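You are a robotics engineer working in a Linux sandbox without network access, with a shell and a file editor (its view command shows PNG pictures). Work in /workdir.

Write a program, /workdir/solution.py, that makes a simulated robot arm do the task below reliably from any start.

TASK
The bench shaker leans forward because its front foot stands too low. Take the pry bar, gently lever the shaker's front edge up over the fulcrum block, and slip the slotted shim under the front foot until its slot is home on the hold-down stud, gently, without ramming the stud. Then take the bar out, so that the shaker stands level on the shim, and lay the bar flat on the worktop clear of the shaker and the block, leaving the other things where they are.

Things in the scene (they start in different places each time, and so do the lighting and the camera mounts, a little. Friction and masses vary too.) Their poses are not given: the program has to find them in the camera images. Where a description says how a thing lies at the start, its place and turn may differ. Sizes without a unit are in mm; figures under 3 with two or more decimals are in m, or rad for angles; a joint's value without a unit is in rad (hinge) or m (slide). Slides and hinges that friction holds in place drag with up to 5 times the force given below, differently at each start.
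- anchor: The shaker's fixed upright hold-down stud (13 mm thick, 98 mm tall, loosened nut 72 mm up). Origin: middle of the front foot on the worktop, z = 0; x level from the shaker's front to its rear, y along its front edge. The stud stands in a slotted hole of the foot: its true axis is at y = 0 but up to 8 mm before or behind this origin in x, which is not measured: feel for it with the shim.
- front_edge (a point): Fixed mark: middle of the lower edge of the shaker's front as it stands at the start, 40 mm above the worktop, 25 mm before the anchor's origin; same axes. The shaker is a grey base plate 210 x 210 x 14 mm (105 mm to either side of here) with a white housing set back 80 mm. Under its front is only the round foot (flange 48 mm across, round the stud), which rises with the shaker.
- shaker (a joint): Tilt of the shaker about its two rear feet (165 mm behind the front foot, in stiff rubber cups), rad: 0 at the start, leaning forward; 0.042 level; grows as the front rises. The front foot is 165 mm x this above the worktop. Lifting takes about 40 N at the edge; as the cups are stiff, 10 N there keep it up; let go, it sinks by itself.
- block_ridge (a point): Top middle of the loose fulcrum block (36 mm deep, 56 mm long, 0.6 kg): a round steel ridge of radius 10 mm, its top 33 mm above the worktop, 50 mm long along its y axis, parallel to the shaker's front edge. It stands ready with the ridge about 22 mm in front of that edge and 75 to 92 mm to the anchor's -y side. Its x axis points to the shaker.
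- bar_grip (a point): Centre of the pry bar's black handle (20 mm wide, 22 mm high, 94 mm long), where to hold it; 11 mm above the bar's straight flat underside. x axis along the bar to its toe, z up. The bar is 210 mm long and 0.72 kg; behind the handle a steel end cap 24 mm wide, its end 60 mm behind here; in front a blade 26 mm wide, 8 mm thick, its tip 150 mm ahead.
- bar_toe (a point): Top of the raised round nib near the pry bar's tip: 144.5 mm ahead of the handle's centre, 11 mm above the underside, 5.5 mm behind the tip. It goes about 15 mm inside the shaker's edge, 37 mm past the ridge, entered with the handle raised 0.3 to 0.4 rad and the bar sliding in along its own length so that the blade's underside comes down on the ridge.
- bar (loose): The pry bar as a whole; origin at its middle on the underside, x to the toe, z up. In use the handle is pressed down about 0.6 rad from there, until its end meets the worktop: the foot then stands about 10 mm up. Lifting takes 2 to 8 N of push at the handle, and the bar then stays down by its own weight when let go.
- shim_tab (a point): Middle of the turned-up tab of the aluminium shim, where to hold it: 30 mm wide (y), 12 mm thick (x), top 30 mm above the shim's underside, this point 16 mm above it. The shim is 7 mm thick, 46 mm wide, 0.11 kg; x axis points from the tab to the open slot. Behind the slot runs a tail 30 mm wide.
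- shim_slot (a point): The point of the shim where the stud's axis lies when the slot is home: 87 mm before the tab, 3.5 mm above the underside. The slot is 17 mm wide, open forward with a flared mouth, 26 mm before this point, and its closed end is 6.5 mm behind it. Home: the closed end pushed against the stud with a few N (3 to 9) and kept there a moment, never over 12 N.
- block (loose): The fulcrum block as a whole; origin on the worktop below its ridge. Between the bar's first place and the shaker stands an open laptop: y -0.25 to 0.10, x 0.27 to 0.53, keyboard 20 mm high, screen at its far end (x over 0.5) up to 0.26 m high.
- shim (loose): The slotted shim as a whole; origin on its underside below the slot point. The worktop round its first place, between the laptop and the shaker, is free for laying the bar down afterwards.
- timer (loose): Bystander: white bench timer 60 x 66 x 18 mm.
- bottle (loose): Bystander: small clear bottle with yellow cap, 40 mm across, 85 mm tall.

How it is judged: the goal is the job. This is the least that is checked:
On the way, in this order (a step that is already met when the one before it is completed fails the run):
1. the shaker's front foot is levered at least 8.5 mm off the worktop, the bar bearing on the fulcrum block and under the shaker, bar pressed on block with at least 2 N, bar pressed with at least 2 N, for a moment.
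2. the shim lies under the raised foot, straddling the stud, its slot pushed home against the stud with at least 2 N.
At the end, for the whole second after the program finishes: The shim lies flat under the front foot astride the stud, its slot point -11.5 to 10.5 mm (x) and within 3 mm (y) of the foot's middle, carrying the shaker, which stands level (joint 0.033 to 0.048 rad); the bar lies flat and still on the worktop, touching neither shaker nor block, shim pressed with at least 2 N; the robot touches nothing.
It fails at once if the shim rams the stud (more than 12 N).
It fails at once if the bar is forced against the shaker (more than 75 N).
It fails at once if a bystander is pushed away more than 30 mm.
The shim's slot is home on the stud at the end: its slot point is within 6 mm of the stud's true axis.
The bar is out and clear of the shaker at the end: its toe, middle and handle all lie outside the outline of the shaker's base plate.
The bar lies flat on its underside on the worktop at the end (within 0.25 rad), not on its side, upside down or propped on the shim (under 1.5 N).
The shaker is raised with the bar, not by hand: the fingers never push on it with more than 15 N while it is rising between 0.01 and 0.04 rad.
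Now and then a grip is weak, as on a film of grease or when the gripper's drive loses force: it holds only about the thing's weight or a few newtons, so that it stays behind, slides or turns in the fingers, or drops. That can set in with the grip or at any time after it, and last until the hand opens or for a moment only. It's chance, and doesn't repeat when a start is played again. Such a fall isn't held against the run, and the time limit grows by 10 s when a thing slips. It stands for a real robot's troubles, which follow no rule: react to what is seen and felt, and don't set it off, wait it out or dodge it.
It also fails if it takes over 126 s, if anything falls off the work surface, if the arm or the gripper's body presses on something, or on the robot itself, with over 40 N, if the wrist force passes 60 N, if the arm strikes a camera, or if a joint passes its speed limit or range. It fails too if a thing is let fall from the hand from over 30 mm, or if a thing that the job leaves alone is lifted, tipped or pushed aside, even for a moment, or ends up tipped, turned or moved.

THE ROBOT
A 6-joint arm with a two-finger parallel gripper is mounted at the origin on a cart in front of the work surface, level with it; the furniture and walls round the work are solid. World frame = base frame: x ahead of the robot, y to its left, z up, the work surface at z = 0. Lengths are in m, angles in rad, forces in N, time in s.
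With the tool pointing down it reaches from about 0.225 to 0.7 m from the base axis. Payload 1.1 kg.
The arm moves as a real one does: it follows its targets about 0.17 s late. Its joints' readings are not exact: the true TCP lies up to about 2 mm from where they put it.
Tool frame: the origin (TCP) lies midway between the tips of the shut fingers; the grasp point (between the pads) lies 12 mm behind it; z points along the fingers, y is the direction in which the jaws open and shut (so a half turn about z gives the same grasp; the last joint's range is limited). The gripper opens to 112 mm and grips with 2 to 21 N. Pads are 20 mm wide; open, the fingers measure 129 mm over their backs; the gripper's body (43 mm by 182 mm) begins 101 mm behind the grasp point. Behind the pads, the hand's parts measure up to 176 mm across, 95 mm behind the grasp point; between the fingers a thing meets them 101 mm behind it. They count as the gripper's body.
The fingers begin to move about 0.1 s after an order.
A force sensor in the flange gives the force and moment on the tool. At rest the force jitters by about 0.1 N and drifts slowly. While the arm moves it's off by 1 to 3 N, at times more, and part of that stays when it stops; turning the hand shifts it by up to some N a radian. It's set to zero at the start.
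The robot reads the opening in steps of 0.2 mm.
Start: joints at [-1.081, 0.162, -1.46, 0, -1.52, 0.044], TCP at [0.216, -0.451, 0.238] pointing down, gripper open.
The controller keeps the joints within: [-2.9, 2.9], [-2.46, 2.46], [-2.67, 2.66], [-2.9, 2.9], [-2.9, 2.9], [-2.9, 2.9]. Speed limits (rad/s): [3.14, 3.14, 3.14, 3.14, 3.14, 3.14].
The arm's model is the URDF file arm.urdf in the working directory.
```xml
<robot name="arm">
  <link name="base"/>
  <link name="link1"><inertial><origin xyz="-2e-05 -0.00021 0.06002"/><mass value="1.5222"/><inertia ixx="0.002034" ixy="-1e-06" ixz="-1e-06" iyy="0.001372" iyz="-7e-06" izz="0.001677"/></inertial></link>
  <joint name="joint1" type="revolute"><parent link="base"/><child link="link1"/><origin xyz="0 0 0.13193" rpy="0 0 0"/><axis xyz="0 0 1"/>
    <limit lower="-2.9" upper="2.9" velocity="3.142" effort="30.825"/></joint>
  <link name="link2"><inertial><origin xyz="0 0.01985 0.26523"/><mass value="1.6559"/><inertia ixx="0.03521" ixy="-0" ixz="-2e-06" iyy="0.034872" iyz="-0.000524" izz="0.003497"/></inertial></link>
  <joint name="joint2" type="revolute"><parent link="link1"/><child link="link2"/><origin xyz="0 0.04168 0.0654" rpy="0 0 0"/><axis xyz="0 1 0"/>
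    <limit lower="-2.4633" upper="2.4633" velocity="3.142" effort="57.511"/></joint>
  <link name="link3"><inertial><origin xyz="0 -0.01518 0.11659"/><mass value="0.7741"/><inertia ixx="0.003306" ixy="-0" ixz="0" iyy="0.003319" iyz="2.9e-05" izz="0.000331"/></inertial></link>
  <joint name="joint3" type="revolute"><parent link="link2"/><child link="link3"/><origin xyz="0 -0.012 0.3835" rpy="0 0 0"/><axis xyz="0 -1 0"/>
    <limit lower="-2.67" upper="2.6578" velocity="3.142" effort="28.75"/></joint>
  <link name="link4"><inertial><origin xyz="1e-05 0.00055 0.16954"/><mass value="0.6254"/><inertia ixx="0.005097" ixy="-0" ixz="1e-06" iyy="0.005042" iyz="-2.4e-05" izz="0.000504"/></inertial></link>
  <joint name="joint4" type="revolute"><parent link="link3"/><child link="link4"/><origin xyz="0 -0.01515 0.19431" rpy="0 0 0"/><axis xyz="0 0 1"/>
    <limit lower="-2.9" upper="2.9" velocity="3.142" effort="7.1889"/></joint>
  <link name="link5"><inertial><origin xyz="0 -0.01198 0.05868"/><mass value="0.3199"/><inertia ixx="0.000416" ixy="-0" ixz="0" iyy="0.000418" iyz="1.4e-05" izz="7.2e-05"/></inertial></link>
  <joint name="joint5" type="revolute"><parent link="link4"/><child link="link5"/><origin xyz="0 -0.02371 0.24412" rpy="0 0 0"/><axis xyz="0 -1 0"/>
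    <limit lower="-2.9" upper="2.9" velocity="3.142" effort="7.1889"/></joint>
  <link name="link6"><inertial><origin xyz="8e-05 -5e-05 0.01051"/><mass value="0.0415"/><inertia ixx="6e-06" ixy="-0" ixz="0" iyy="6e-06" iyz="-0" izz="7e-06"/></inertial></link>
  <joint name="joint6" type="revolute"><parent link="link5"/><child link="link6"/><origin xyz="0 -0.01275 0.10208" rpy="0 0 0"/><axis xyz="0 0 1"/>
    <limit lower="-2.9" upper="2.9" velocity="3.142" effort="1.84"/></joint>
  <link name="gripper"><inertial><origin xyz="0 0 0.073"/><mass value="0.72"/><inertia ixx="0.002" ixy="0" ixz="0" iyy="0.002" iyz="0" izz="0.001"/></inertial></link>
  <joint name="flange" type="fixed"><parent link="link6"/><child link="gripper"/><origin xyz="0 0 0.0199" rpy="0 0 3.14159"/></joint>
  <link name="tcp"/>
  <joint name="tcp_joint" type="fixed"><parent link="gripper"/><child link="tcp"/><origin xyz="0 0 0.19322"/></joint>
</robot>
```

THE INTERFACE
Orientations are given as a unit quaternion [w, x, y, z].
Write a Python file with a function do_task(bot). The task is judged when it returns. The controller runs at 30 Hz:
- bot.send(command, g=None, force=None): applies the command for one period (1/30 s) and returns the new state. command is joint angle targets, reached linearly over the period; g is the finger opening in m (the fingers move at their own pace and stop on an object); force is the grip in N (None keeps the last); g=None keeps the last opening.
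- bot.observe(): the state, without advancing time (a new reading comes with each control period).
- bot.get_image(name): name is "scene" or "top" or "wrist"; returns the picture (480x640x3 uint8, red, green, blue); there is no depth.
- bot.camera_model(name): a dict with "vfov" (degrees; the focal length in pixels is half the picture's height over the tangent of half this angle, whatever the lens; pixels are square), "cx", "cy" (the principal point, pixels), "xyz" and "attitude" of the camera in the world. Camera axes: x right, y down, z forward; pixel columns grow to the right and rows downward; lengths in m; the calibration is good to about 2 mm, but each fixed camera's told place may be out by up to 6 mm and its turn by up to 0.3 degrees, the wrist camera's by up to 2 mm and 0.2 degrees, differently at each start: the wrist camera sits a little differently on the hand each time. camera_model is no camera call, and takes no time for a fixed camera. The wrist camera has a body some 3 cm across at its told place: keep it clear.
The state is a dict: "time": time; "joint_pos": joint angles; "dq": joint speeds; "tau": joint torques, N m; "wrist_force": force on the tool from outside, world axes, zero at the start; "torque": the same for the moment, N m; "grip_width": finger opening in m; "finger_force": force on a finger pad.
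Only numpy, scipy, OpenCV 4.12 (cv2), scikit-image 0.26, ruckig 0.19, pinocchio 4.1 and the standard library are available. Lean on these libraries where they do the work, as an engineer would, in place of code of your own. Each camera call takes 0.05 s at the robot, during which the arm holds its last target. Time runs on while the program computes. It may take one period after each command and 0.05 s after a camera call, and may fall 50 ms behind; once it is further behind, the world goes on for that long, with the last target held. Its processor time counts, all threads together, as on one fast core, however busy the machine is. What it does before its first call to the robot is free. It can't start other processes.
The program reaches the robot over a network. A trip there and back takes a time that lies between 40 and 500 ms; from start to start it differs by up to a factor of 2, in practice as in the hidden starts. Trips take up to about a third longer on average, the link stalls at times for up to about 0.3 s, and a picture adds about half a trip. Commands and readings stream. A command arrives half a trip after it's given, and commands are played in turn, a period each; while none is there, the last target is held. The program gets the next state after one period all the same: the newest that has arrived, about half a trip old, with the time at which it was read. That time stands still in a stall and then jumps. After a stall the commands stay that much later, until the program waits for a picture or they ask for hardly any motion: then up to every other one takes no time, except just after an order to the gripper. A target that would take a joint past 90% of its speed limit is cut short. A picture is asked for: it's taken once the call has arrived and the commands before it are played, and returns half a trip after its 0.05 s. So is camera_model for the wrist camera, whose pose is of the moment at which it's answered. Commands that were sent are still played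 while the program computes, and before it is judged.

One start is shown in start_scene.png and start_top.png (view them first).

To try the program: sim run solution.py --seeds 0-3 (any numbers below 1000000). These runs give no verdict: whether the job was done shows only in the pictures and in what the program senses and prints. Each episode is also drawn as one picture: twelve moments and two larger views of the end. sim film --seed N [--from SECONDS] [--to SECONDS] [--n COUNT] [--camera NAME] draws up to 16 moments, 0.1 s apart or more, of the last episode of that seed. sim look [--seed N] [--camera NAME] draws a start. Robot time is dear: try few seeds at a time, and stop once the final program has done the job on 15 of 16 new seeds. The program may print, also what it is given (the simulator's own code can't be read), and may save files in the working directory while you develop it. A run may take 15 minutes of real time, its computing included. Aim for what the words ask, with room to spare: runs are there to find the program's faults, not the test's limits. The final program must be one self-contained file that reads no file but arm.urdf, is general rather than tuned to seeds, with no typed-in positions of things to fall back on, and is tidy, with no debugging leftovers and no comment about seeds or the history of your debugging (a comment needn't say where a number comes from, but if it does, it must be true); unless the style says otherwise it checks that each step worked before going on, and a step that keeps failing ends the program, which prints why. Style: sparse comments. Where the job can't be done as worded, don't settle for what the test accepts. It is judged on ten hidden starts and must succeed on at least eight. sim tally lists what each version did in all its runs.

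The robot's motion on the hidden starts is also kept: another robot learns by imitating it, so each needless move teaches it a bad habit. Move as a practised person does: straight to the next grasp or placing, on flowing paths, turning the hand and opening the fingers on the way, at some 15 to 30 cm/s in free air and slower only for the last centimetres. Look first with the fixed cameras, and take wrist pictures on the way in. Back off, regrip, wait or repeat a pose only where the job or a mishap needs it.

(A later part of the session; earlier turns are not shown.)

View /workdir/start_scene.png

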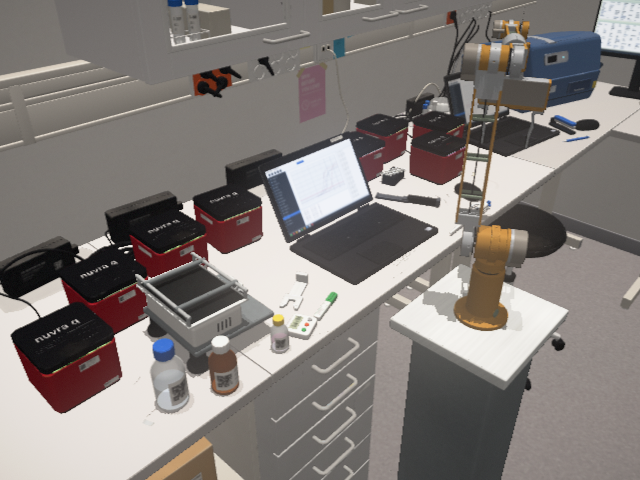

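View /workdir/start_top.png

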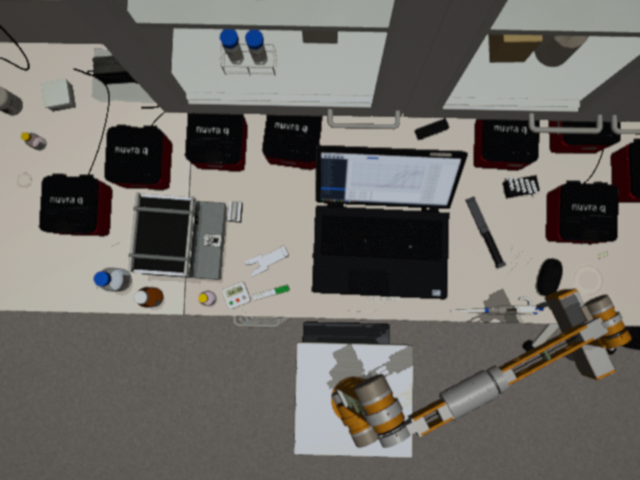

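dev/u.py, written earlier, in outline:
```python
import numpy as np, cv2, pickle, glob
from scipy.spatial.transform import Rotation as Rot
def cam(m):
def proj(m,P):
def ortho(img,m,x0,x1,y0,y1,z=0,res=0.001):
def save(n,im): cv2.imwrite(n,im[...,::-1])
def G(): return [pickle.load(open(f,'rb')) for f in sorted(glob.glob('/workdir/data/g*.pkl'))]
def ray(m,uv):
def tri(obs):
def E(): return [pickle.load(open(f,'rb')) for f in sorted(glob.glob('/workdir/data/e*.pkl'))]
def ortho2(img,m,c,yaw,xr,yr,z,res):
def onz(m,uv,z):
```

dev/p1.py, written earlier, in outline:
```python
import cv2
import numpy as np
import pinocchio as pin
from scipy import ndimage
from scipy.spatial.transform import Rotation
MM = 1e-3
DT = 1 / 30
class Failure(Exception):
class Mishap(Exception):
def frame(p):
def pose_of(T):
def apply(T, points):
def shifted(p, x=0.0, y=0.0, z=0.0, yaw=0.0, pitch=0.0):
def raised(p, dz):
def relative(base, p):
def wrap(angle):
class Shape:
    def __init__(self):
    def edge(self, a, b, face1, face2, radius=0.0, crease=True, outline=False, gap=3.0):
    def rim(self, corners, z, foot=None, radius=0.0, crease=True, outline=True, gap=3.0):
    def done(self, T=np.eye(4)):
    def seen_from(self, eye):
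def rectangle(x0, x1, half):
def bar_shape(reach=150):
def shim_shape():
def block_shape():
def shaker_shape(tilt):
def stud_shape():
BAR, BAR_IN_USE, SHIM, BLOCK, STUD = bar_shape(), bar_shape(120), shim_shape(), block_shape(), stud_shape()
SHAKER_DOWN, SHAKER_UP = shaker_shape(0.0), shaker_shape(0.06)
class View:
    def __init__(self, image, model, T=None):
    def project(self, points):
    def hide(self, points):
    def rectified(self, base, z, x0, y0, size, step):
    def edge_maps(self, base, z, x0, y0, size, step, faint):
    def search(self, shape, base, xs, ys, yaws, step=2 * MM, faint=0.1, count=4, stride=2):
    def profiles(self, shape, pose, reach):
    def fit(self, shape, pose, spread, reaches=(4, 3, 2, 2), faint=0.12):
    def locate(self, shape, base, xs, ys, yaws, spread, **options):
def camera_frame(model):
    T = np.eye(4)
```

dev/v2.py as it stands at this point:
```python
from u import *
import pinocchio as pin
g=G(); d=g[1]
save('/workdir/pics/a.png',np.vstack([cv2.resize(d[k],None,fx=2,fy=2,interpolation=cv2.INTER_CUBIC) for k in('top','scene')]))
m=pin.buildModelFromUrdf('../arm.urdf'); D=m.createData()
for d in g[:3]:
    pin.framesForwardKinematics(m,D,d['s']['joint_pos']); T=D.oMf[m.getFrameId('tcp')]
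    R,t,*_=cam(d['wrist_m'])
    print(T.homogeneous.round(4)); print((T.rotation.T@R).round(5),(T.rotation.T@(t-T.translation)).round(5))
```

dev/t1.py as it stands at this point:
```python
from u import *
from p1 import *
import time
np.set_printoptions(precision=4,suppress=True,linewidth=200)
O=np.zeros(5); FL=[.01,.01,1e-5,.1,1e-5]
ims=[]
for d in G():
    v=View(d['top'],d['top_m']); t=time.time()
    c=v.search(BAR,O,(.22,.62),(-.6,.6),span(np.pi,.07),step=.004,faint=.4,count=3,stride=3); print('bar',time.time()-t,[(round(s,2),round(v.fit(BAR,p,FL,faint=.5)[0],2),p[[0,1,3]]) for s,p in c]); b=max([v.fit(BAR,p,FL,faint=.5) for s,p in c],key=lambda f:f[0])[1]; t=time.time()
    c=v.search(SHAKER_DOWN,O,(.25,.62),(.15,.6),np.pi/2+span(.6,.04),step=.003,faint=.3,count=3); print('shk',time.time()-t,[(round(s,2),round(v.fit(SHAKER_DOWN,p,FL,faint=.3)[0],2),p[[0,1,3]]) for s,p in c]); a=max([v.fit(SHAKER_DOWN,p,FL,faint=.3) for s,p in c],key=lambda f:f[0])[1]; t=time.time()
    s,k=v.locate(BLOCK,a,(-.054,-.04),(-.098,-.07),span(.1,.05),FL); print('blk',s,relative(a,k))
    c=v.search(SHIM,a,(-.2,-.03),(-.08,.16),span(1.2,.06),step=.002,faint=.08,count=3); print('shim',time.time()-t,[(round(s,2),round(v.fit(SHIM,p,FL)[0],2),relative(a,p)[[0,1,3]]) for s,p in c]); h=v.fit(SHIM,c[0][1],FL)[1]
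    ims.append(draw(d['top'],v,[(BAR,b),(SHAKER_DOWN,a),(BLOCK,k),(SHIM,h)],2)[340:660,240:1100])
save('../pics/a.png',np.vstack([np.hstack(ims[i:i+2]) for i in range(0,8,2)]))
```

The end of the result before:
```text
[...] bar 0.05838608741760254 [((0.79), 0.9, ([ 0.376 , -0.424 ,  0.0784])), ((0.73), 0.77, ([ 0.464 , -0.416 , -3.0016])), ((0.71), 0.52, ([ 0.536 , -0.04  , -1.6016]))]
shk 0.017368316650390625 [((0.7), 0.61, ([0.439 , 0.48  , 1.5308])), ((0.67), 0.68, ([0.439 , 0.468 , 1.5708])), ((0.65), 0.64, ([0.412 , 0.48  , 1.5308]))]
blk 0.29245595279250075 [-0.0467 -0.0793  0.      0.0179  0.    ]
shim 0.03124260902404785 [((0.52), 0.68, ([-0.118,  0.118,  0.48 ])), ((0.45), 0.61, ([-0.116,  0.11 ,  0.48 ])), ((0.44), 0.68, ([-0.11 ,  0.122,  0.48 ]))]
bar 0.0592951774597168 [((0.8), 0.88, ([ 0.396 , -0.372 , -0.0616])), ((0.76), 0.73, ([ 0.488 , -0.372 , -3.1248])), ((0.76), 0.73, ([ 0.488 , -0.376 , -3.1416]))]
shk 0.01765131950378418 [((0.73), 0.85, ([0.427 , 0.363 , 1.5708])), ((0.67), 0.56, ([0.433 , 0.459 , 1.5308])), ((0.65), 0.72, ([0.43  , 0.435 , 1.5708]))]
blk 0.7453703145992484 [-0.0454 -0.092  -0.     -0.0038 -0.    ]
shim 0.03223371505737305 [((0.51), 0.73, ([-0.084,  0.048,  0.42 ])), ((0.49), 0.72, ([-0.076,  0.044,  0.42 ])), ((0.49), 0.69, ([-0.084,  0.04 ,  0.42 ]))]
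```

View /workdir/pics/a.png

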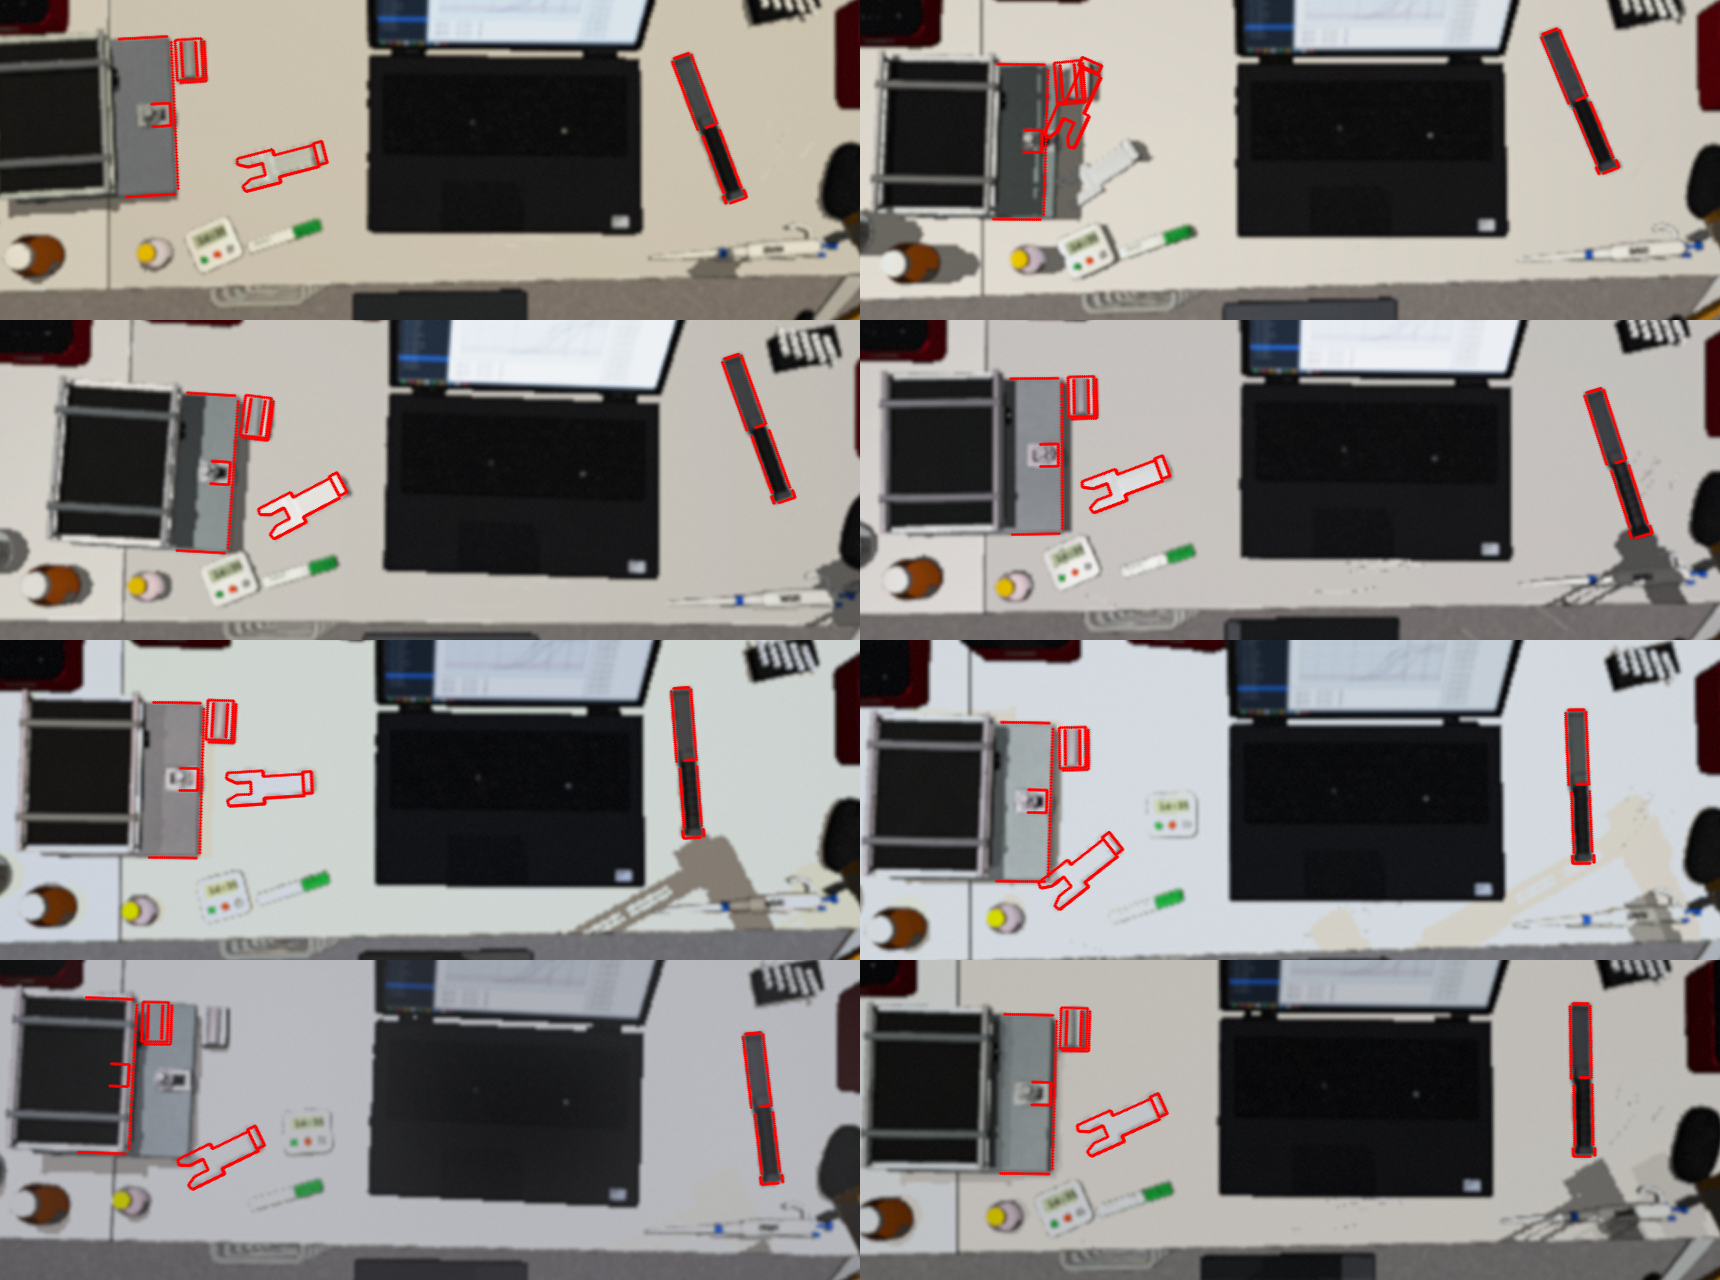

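```bash
cd /workdir/dev; cat >> p1.py <<'E'


def patch(xs, ys, z, tone):
    return [(x * MM, y * MM, z * MM, tone) for x in np.linspace(*xs, 7) for y in ys]


# Expected brightness, 0 black to 1 worktop.
BAR_TONES = np.array(patch((-40, 38), (-4, 0, 4), 22, 0) + patch((68, 140), (-6, 0, 6), 8, 0.4)
                     + patch((-55, 145), (-32, -22, 22, 32), 0, 1) + patch((158, 175), (0,), 0, 1))
SHAKER_TONES = np.array(patch((75, 150), (-30, -10, 10, 30), 115, 0) + patch((-17, 25), (-80, -40, 40, 80), 55, 0.6)
                        + patch((-70, -38), (-40, -15, 15, 40), 0, 1) + patch((-20, 30), (-125, 125), 0, 1))


def likeness(view, tones, pose):
    uv = view.project(apply(frame(pose), tones[:, :3])).astype(np.float32)
    seen = cv2.remap(view.image, uv[None], None, cv2.INTER_LINEAR)[0].mean(1)
    return np.nan_to_num(np.corrcoef(seen, tones[:, 3])[0, 1])


def hide_fingers(view, tool, width):
    for side in (-1, 1):
        for section in ((0, 0, 9, 30, 0, 13), (28, 0, 13, 100, 8, 42)):
            view.hide(apply(tool, MM * np.array([(x, side * (width / 2 / MM + y), -z) for z, *ys in (section[:3], section[3:])
                                                 for y in (ys[0] - 2, ys[1] + 1) for x in (-13, 13)])))
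    view.clear[440:] = 0


def box(pose, xs, ys, zs):
    return apply(frame(pose), MM * np.array([(x, y, z) for x in xs for y in ys for z in zs]))
E
cat > t2.py <<'E'
from u import *
from p1 import *
import time
np.set_printoptions(precision=4,suppress=True,linewidth=200)
O=np.zeros(5); FL=[.01,.01,1e-5,.1,1e-5]; W=[.01,.01,.003,.1,1e-5]
M=pin.buildModelFromUrdf('../arm.urdf'); D=M.createData(); F=M.getFrameId('tcp')
def fk(q):
    pin.framesForwardKinematics(M,D,q); return D.oMf[F].homogeneous.copy()
def top(d):
    v=View(d['top'],d['top_m']); r=[]
    for sh,to,args,kw in((BAR,BAR_TONES,((.22,.62),(-.6,.6),span(np.pi,.07)),dict(step=.004,faint=.4,stride=3)),(SHAKER_DOWN,SHAKER_TONES,((.25,.62),(.15,.6),np.pi/2+span(.6,.04)),dict(step=.003,faint=.3))):
        c=[v.fit(sh,p,FL,(2,2),faint=.4) for s,p in v.search(sh,O,*args,count=12,**kw)]
        c=sorted([(s+likeness(v,to,p),s,p) for s,p in c],key=lambda f:-f[0]); print([('%.2f %.2f'%x[:2],x[2][[0,1,3]]) for x in c[:3]]); r.append(c[0][2])
    return r
for d in G(): top(d)
ims=[]
for d in E():
    b,a=top(d); row=[]
    for i,(im,m,s) in enumerate(d['w']):
        v=View(im,m); hide_fingers(v,fk(s['joint_pos']),s['grip_width']); it=[]; t=time.time()
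        if i==0:
            sc,p=v.locate(BAR,b,(-.02,.02),(-.02,.02),span(.09,.03),W); print('bar',sc,p,p-b); it=[(BAR,p)]
        else:
            sc,p=v.locate(SHAKER_DOWN,a,(-.02,.02),(-.02,.02),span(.03,.015),W); print(i,'shaker %.2f'%sc,p); it=[(SHAKER_DOWN,p)]
            if i==1:a=p
            sc,k=v.locate(BLOCK,p,(-.054,-.04),(-.098,-.07),span(.1,.05),[.01,.01,.001,.1,1e-5]); print('   block %.2f'%sc,relative(p,k)); it+=[(BLOCK,k)]
            sc,k=v.locate(STUD,p,(-.01,.01),(0,0),[0],[.01,.001,.0005,1e-5,1e-5],step=.001,stride=1); print('   stud %.2f'%sc,relative(p,k)); it+=[(STUD,k)]
            v.hide(box(a,(-27,190),(-107,107),(40,56)));v.hide(box(it[1][1],(-20,20),(-30,30),(0,30)))
            c=v.search(SHIM,a,(-.2,-.02),(-.06,.16),span(1.2,.04),faint=.08,count=5); c=sorted([(*v.fit(SHIM,p,[.01,.01,.001,.1,1e-5]),s) for s,p in c],key=lambda f:-f[0]-f[2])
            print('   shim',[('%.2f %.2f'%(x[0],x[2]),x[1][[0,1,3]]) for x in c[:3]],time.time()-t); it+=[(SHIM,c[0][1])]
        row.append(draw(im,v,it,1.5))
    ims.append(np.vstack([row[0],row[1],row[4]]))
save('../pics/a.png',np.hstack(ims))
E
python3 t2.py | sed 's/np.float32//g;s/array//g'
```

View /workdir/pics/a.png

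```text
[('1.87 0.87', ([ 0.3741, -0.3497,  0.3178])), ('1.63 0.67', ([ 0.386 , -0.3451,  0.3114])), ('1.52 0.75', ([ 0.4597, -0.3199, -2.8125]))]
[('1.76 0.76', ([0.443 , 0.4094, 1.6139])), ('0.88 0.63', ([0.4449, 0.4874, 1.6222])), ('0.87 0.59', ([0.4421, 0.4863, 1.5307]))]
[('1.88 0.89', ([ 0.4262, -0.3696,  0.3367])), ('1.55 0.75', ([ 0.5102, -0.3382, -2.7918])), ('0.81 0.56', ([ 0.5385, -0.0705, -1.6244]))]
[('1.65 0.75', ([0.4298, 0.393 , 1.531 ])), ('1.64 0.75', ([0.4304, 0.4054, 1.5305])), ('1.52 0.64', ([0.4308, 0.417 , 1.5777]))]
[('1.80 0.80', ([ 0.4442, -0.4014,  0.3076])), ('1.55 0.75', ([ 0.5295, -0.3722, -2.8185])), ('1.48 0.53', ([ 0.4631, -0.3936,  0.2907]))]
[('1.74 0.78', ([0.4196, 0.3489, 1.519 ])), ('1.57 0.60', ([0.4196, 0.334 , 1.579 ])), ('1.45 0.50', ([0.4185, 0.344 , 1.6817]))]
[('1.81 0.84', ([ 0.3685, -0.4177,  0.2729])), ('1.47 0.74', ([ 0.4542, -0.3918, -2.8484])), ('1.39 0.77', ([ 0.474 ,  0.4369, -3.1401]))]
[('1.81 0.83', ([0.4276, 0.38  , 1.5793])), ('1.70 0.72', ([0.4279, 0.3681, 1.5884])), ('1.59 0.60', ([0.4266, 0.3744, 1.4712]))]
[('1.86 0.87', ([ 0.4039, -0.315 ,  0.0309])), ('1.63 0.68', ([ 0.4164, -0.3141,  0.0265])), ('1.49 0.70', ([ 0.4956, -0.3106, -3.104 ]))]
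[('1.89 0.89', ([0.4333, 0.3796, 1.5408])), ('1.83 0.83', ([0.4335, 0.3858, 1.5412])), ('1.56 0.57', ([0.4339, 0.3743, 1.6655]))]
[('1.82 0.83', ([ 0.3784, -0.3537, -0.0251])), ('1.52 0.72', ([ 0.4693, -0.3542, -3.1594])), ('1.52 0.72', ([ 0.4693, -0.3542, -3.1595]))]
[('1.69 0.72', ([0.4226, 0.3829, 1.5244])), ('1.62 0.64', ([0.4217, 0.3694, 1.4997])), ('1.57 0.60', ([0.4219, 0.3775, 1.6386]))]
[('1.89 0.90', ([ 0.3766, -0.4281,  0.1118])), ('1.66 0.71', ([ 0.3893, -0.4262,  0.1081])), ('1.62 0.77', ([ 0.4655, -0.4163, -3.0078]))]
[('1.67 0.69', ([0.4368, 0.3817, 1.5694])), ('1.04 0.55', ([0.4384, 0.4508, 1.5586])), ('0.93 0.56', ([0.44  , 0.4587, 1.6734]))]
[('1.88 0.89', ([ 0.397 , -0.3748, -0.0218])), ('1.54 0.74', ([ 0.4874, -0.3749, -3.1502])), ('1.54 0.73', ([ 0.4874, -0.3749, -3.1516]))]
[('1.81 0.83', ([0.4283, 0.3631, 1.5425])), ('1.32 0.34', ([0.4266, 0.3494, 1.4696])), ('1.09 0.60', ([0.4302, 0.434 , 1.5911]))]
[('1.87 0.87', ([ 0.3741, -0.3497,  0.3178])), ('1.63 0.67', ([ 0.386 , -0.3451,  0.3114])), ('1.52 0.75', ([ 0.4597, -0.3199, -2.8125]))]
[('1.76 0.76', ([0.443 , 0.4094, 1.6139])), ('0.88 0.63', ([0.4449, 0.4874, 1.6222])), ('0.87 0.59', ([0.4421, 0.4863, 1.5307]))]
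bar 0.8967757909744364 [ 0.3777 -0.364   0.0012  0.3278  0.    ] [ 0.0036 -0.0142  0.0012  0.01    0.    ]
1 shaker 0.88 [ 0.4479  0.4007 -0.0005  1.624  -0.    ]
   block 0.74 [-0.0455 -0.078  -0.0003  0.0024  0.    ]
   stud 0.96 [-0.0015  0.0002  0.0001  0.      0.    ]
   shim [('0.86 0.31', ([0.3788, 0.2693, 1.8168])), ('0.55 0.21', ([0.3767, 0.2775, 1.8153])), ('0.24 0.26', ([0.2926, 0.3041, 1.7801]))] 0.08228778839111328
2 shaker 0.92 [ 0.4479  0.3986  0.0003  1.6223 -0.    ]
   block 0.76 [-0.0456 -0.0775 -0.0001  0.0037  0.    ]
   stud 0.00 [-0.01  0.    0.   -0.   -0.  ]
   shim [('0.86 0.54', ([0.3786, 0.2674, 1.8167])), ('0.61 0.33', ([0.3811, 0.2571, 1.8167])), ('0.47 0.40', ([0.3758, 0.2789, 1.8176]))] 0.07532143592834473
3 shaker 0.55 [ 0.4493  0.3978 -0.0006  1.5958 -0.    ]
   block 0.56 [-0.04   -0.0822 -0.0002  0.0055  0.    ]
   stud 0.00 [-0.01 -0.    0.   -0.   -0.  ]
   shim [('0.82 0.41', ([0.3794, 0.2703, 1.8165])), ('0.42 0.33', ([0.3766, 0.2816, 1.8192])), ('0.48 0.25', ([0.382 , 0.2598, 1.8201]))] 0.07448101043701172
4 shaker 0.65 [ 0.449   0.3996 -0.0013  1.6121 -0.    ]
   block 0.76 [-0.0439 -0.0797 -0.0008  0.0123  0.    ]
   stud 0.00 [-0.01 -0.    0.   -0.    0.  ]
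   shim [('0.88 0.31', ([0.379 , 0.2688, 1.8167])), ('0.48 0.23', ([0.3762, 0.2804, 1.8153])), ('0.45 0.17', ([0.3789, 0.2686, 1.7266]))] 0.07227039337158203
[('1.86 0.87', ([ 0.4039, -0.315 ,  0.0309])), ('1.63 0.68', ([ 0.4164, -0.3141,  0.0265])), ('1.49 0.70', ([ 0.4956, -0.3106, -3.104 ]))]
[('1.89 0.89', ([0.4333, 0.3796, 1.5408])), ('1.83 0.83', ([0.4335, 0.3858, 1.5412])), ('1.56 0.57', ([0.4339, 0.3743, 1.6655]))]
bar 0.9115015871956386 [ 0.408  -0.3222 -0.0006  0.0385 -0.    ] [ 0.0041 -0.0072 -0.0006  0.0076 -0.    ]
1 shaker 0.95 [ 0.4369  0.3827 -0.0008  1.5555 -0.    ]
   block 0.82 [-0.0455 -0.0852 -0.0006 -0.0367  0.    ]
   stud 0.93 [-0.0057  0.0004  0.      0.      0.    ]
   shim [('0.76 0.35', ([0.4314, 0.2983, 1.6489])), ('0.28 0.32', ([0.2911, 0.3191, 1.7918])), ('0.28 0.29', ([0.2885, 0.3277, 1.7889]))] 0.08063435554504395
2 shaker 0.87 [0.4371 0.3801 0.0009 1.5539 0.    ]
   block 0.72 [-0.0457 -0.0846 -0.0009 -0.0378  0.    ]
   stud 0.87 [-0.0057 -0.0012 -0.      0.      0.    ]
   shim [('0.59 0.44', ([0.4331, 0.2969, 1.6214])), ('0.47 0.35', ([0.431 , 0.3066, 1.6424])), ('0.54 0.26', ([0.4323, 0.2858, 1.6388]))] 0.07645249366760254
3 shaker 0.94 [ 0.4375  0.3837 -0.0026  1.5531  0.    ]
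   block 0.80 [-0.0458 -0.0875 -0.0006 -0.0352  0.    ]
   stud 0.00 [-0.01  0.    0.    0.   -0.  ]
   shim [('0.82 0.41', ([0.4318, 0.2988, 1.634 ])), ('0.61 0.29', ([0.432 , 0.2923, 1.6338])), ('0.49 0.32', ([0.4312, 0.3065, 1.62  ]))] 0.0737009048461914
4 shaker 0.90 [ 0.4373  0.3816 -0.001   1.5545  0.    ]
   block 0.77 [-0.0457 -0.0859 -0.0007 -0.0374 -0.    ]
   stud 0.89 [-0.0055  0.0003 -0.      0.      0.    ]
   shim [('0.86 0.36', ([0.4315, 0.2977, 1.6348])), ('0.44 0.26', ([0.4319, 0.3099, 1.6371])), ('0.29 0.31', ([0.2874, 0.3225, 1.8195]))] 0.07685279846191406
[('1.89 0.90', ([ 0.3766, -0.4281,  0.1118])), ('1.66 0.71', ([ 0.3893, -0.4262,  0.1081])), ('1.62 0.77', ([ 0.4655, -0.4163, -3.0078]))]
[('1.67 0.69', ([0.4368, 0.3817, 1.5694])), ('1.04 0.55', ([0.4384, 0.4508, 1.5586])), ('0.93 0.56', ([0.44  , 0.4587, 1.6734]))]
bar 0.8941872751824003 [ 0.3763 -0.4303 -0.0005  0.1143 -0.    ] [-0.0003 -0.0023 -0.0005  0.0025 -0.    ]
1 shaker 0.94 [ 0.4383  0.3849  0.0009  1.5669 -0.    ]
   block 0.74 [-0.0447 -0.0807 -0.0005  0.0183  0.    ]
   stud 0.94 [0.0093 0.0003 0.     0.     0.    ]
   shim [('0.81 0.39', ([0.3268, 0.3552, 2.0443])), ('0.48 0.25', ([0.3322, 0.3448, 2.0404])), ('0.24 0.23', ([0.2767, 0.262 , 1.8711]))] 0.07932114601135254
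2 shaker 0.92 [ 0.4372  0.3835 -0.0007  1.5652 -0.    ]
   block 0.91 [-0.0448 -0.0811 -0.0001  0.0095 -0.    ]
   stud 0.28 [-0.0083  0.0001 -0.      0.     -0.    ]
   shim [('0.72 0.29', ([0.3271, 0.353 , 2.0486])), ('0.37 0.26', ([0.336 , 0.3436, 2.0414])), ('0.38 0.23', ([0.3847, 0.2438, 1.6537]))] 0.07489848136901855
3 shaker 0.74 [ 0.4194  0.3865  0.0005  1.5652 -0.    ]
   block 0.62 [-0.0447 -0.0931 -0.0001  0.005   0.    ]
   stud 0.00 [-0.01  0.    0.    0.   -0.  ]
   shim [('0.85 0.30', ([0.3266, 0.3564, 2.0416])), ('0.44 0.22', ([0.3325, 0.3474, 2.0406])), ('0.28 0.23', ([0.3843, 0.2339, 0.3412]))] 0.07372188568115234
4 shaker 0.87 [ 0.4386  0.3847  0.0011  1.5653 -0.    ]
   block 0.80 [-0.0446 -0.0823 -0.0012  0.0136  0.    ]
   stud 0.62 [-0.0042  0.0003 -0.     -0.     -0.    ]
   shim [('0.81 0.39', ([0.3269, 0.3551, 2.046 ])), ('0.46 0.28', ([0.3323, 0.3445, 2.0447])), ('0.48 0.22', ([0.3216, 0.3654, 2.0459]))] 0.07910633087158203
```

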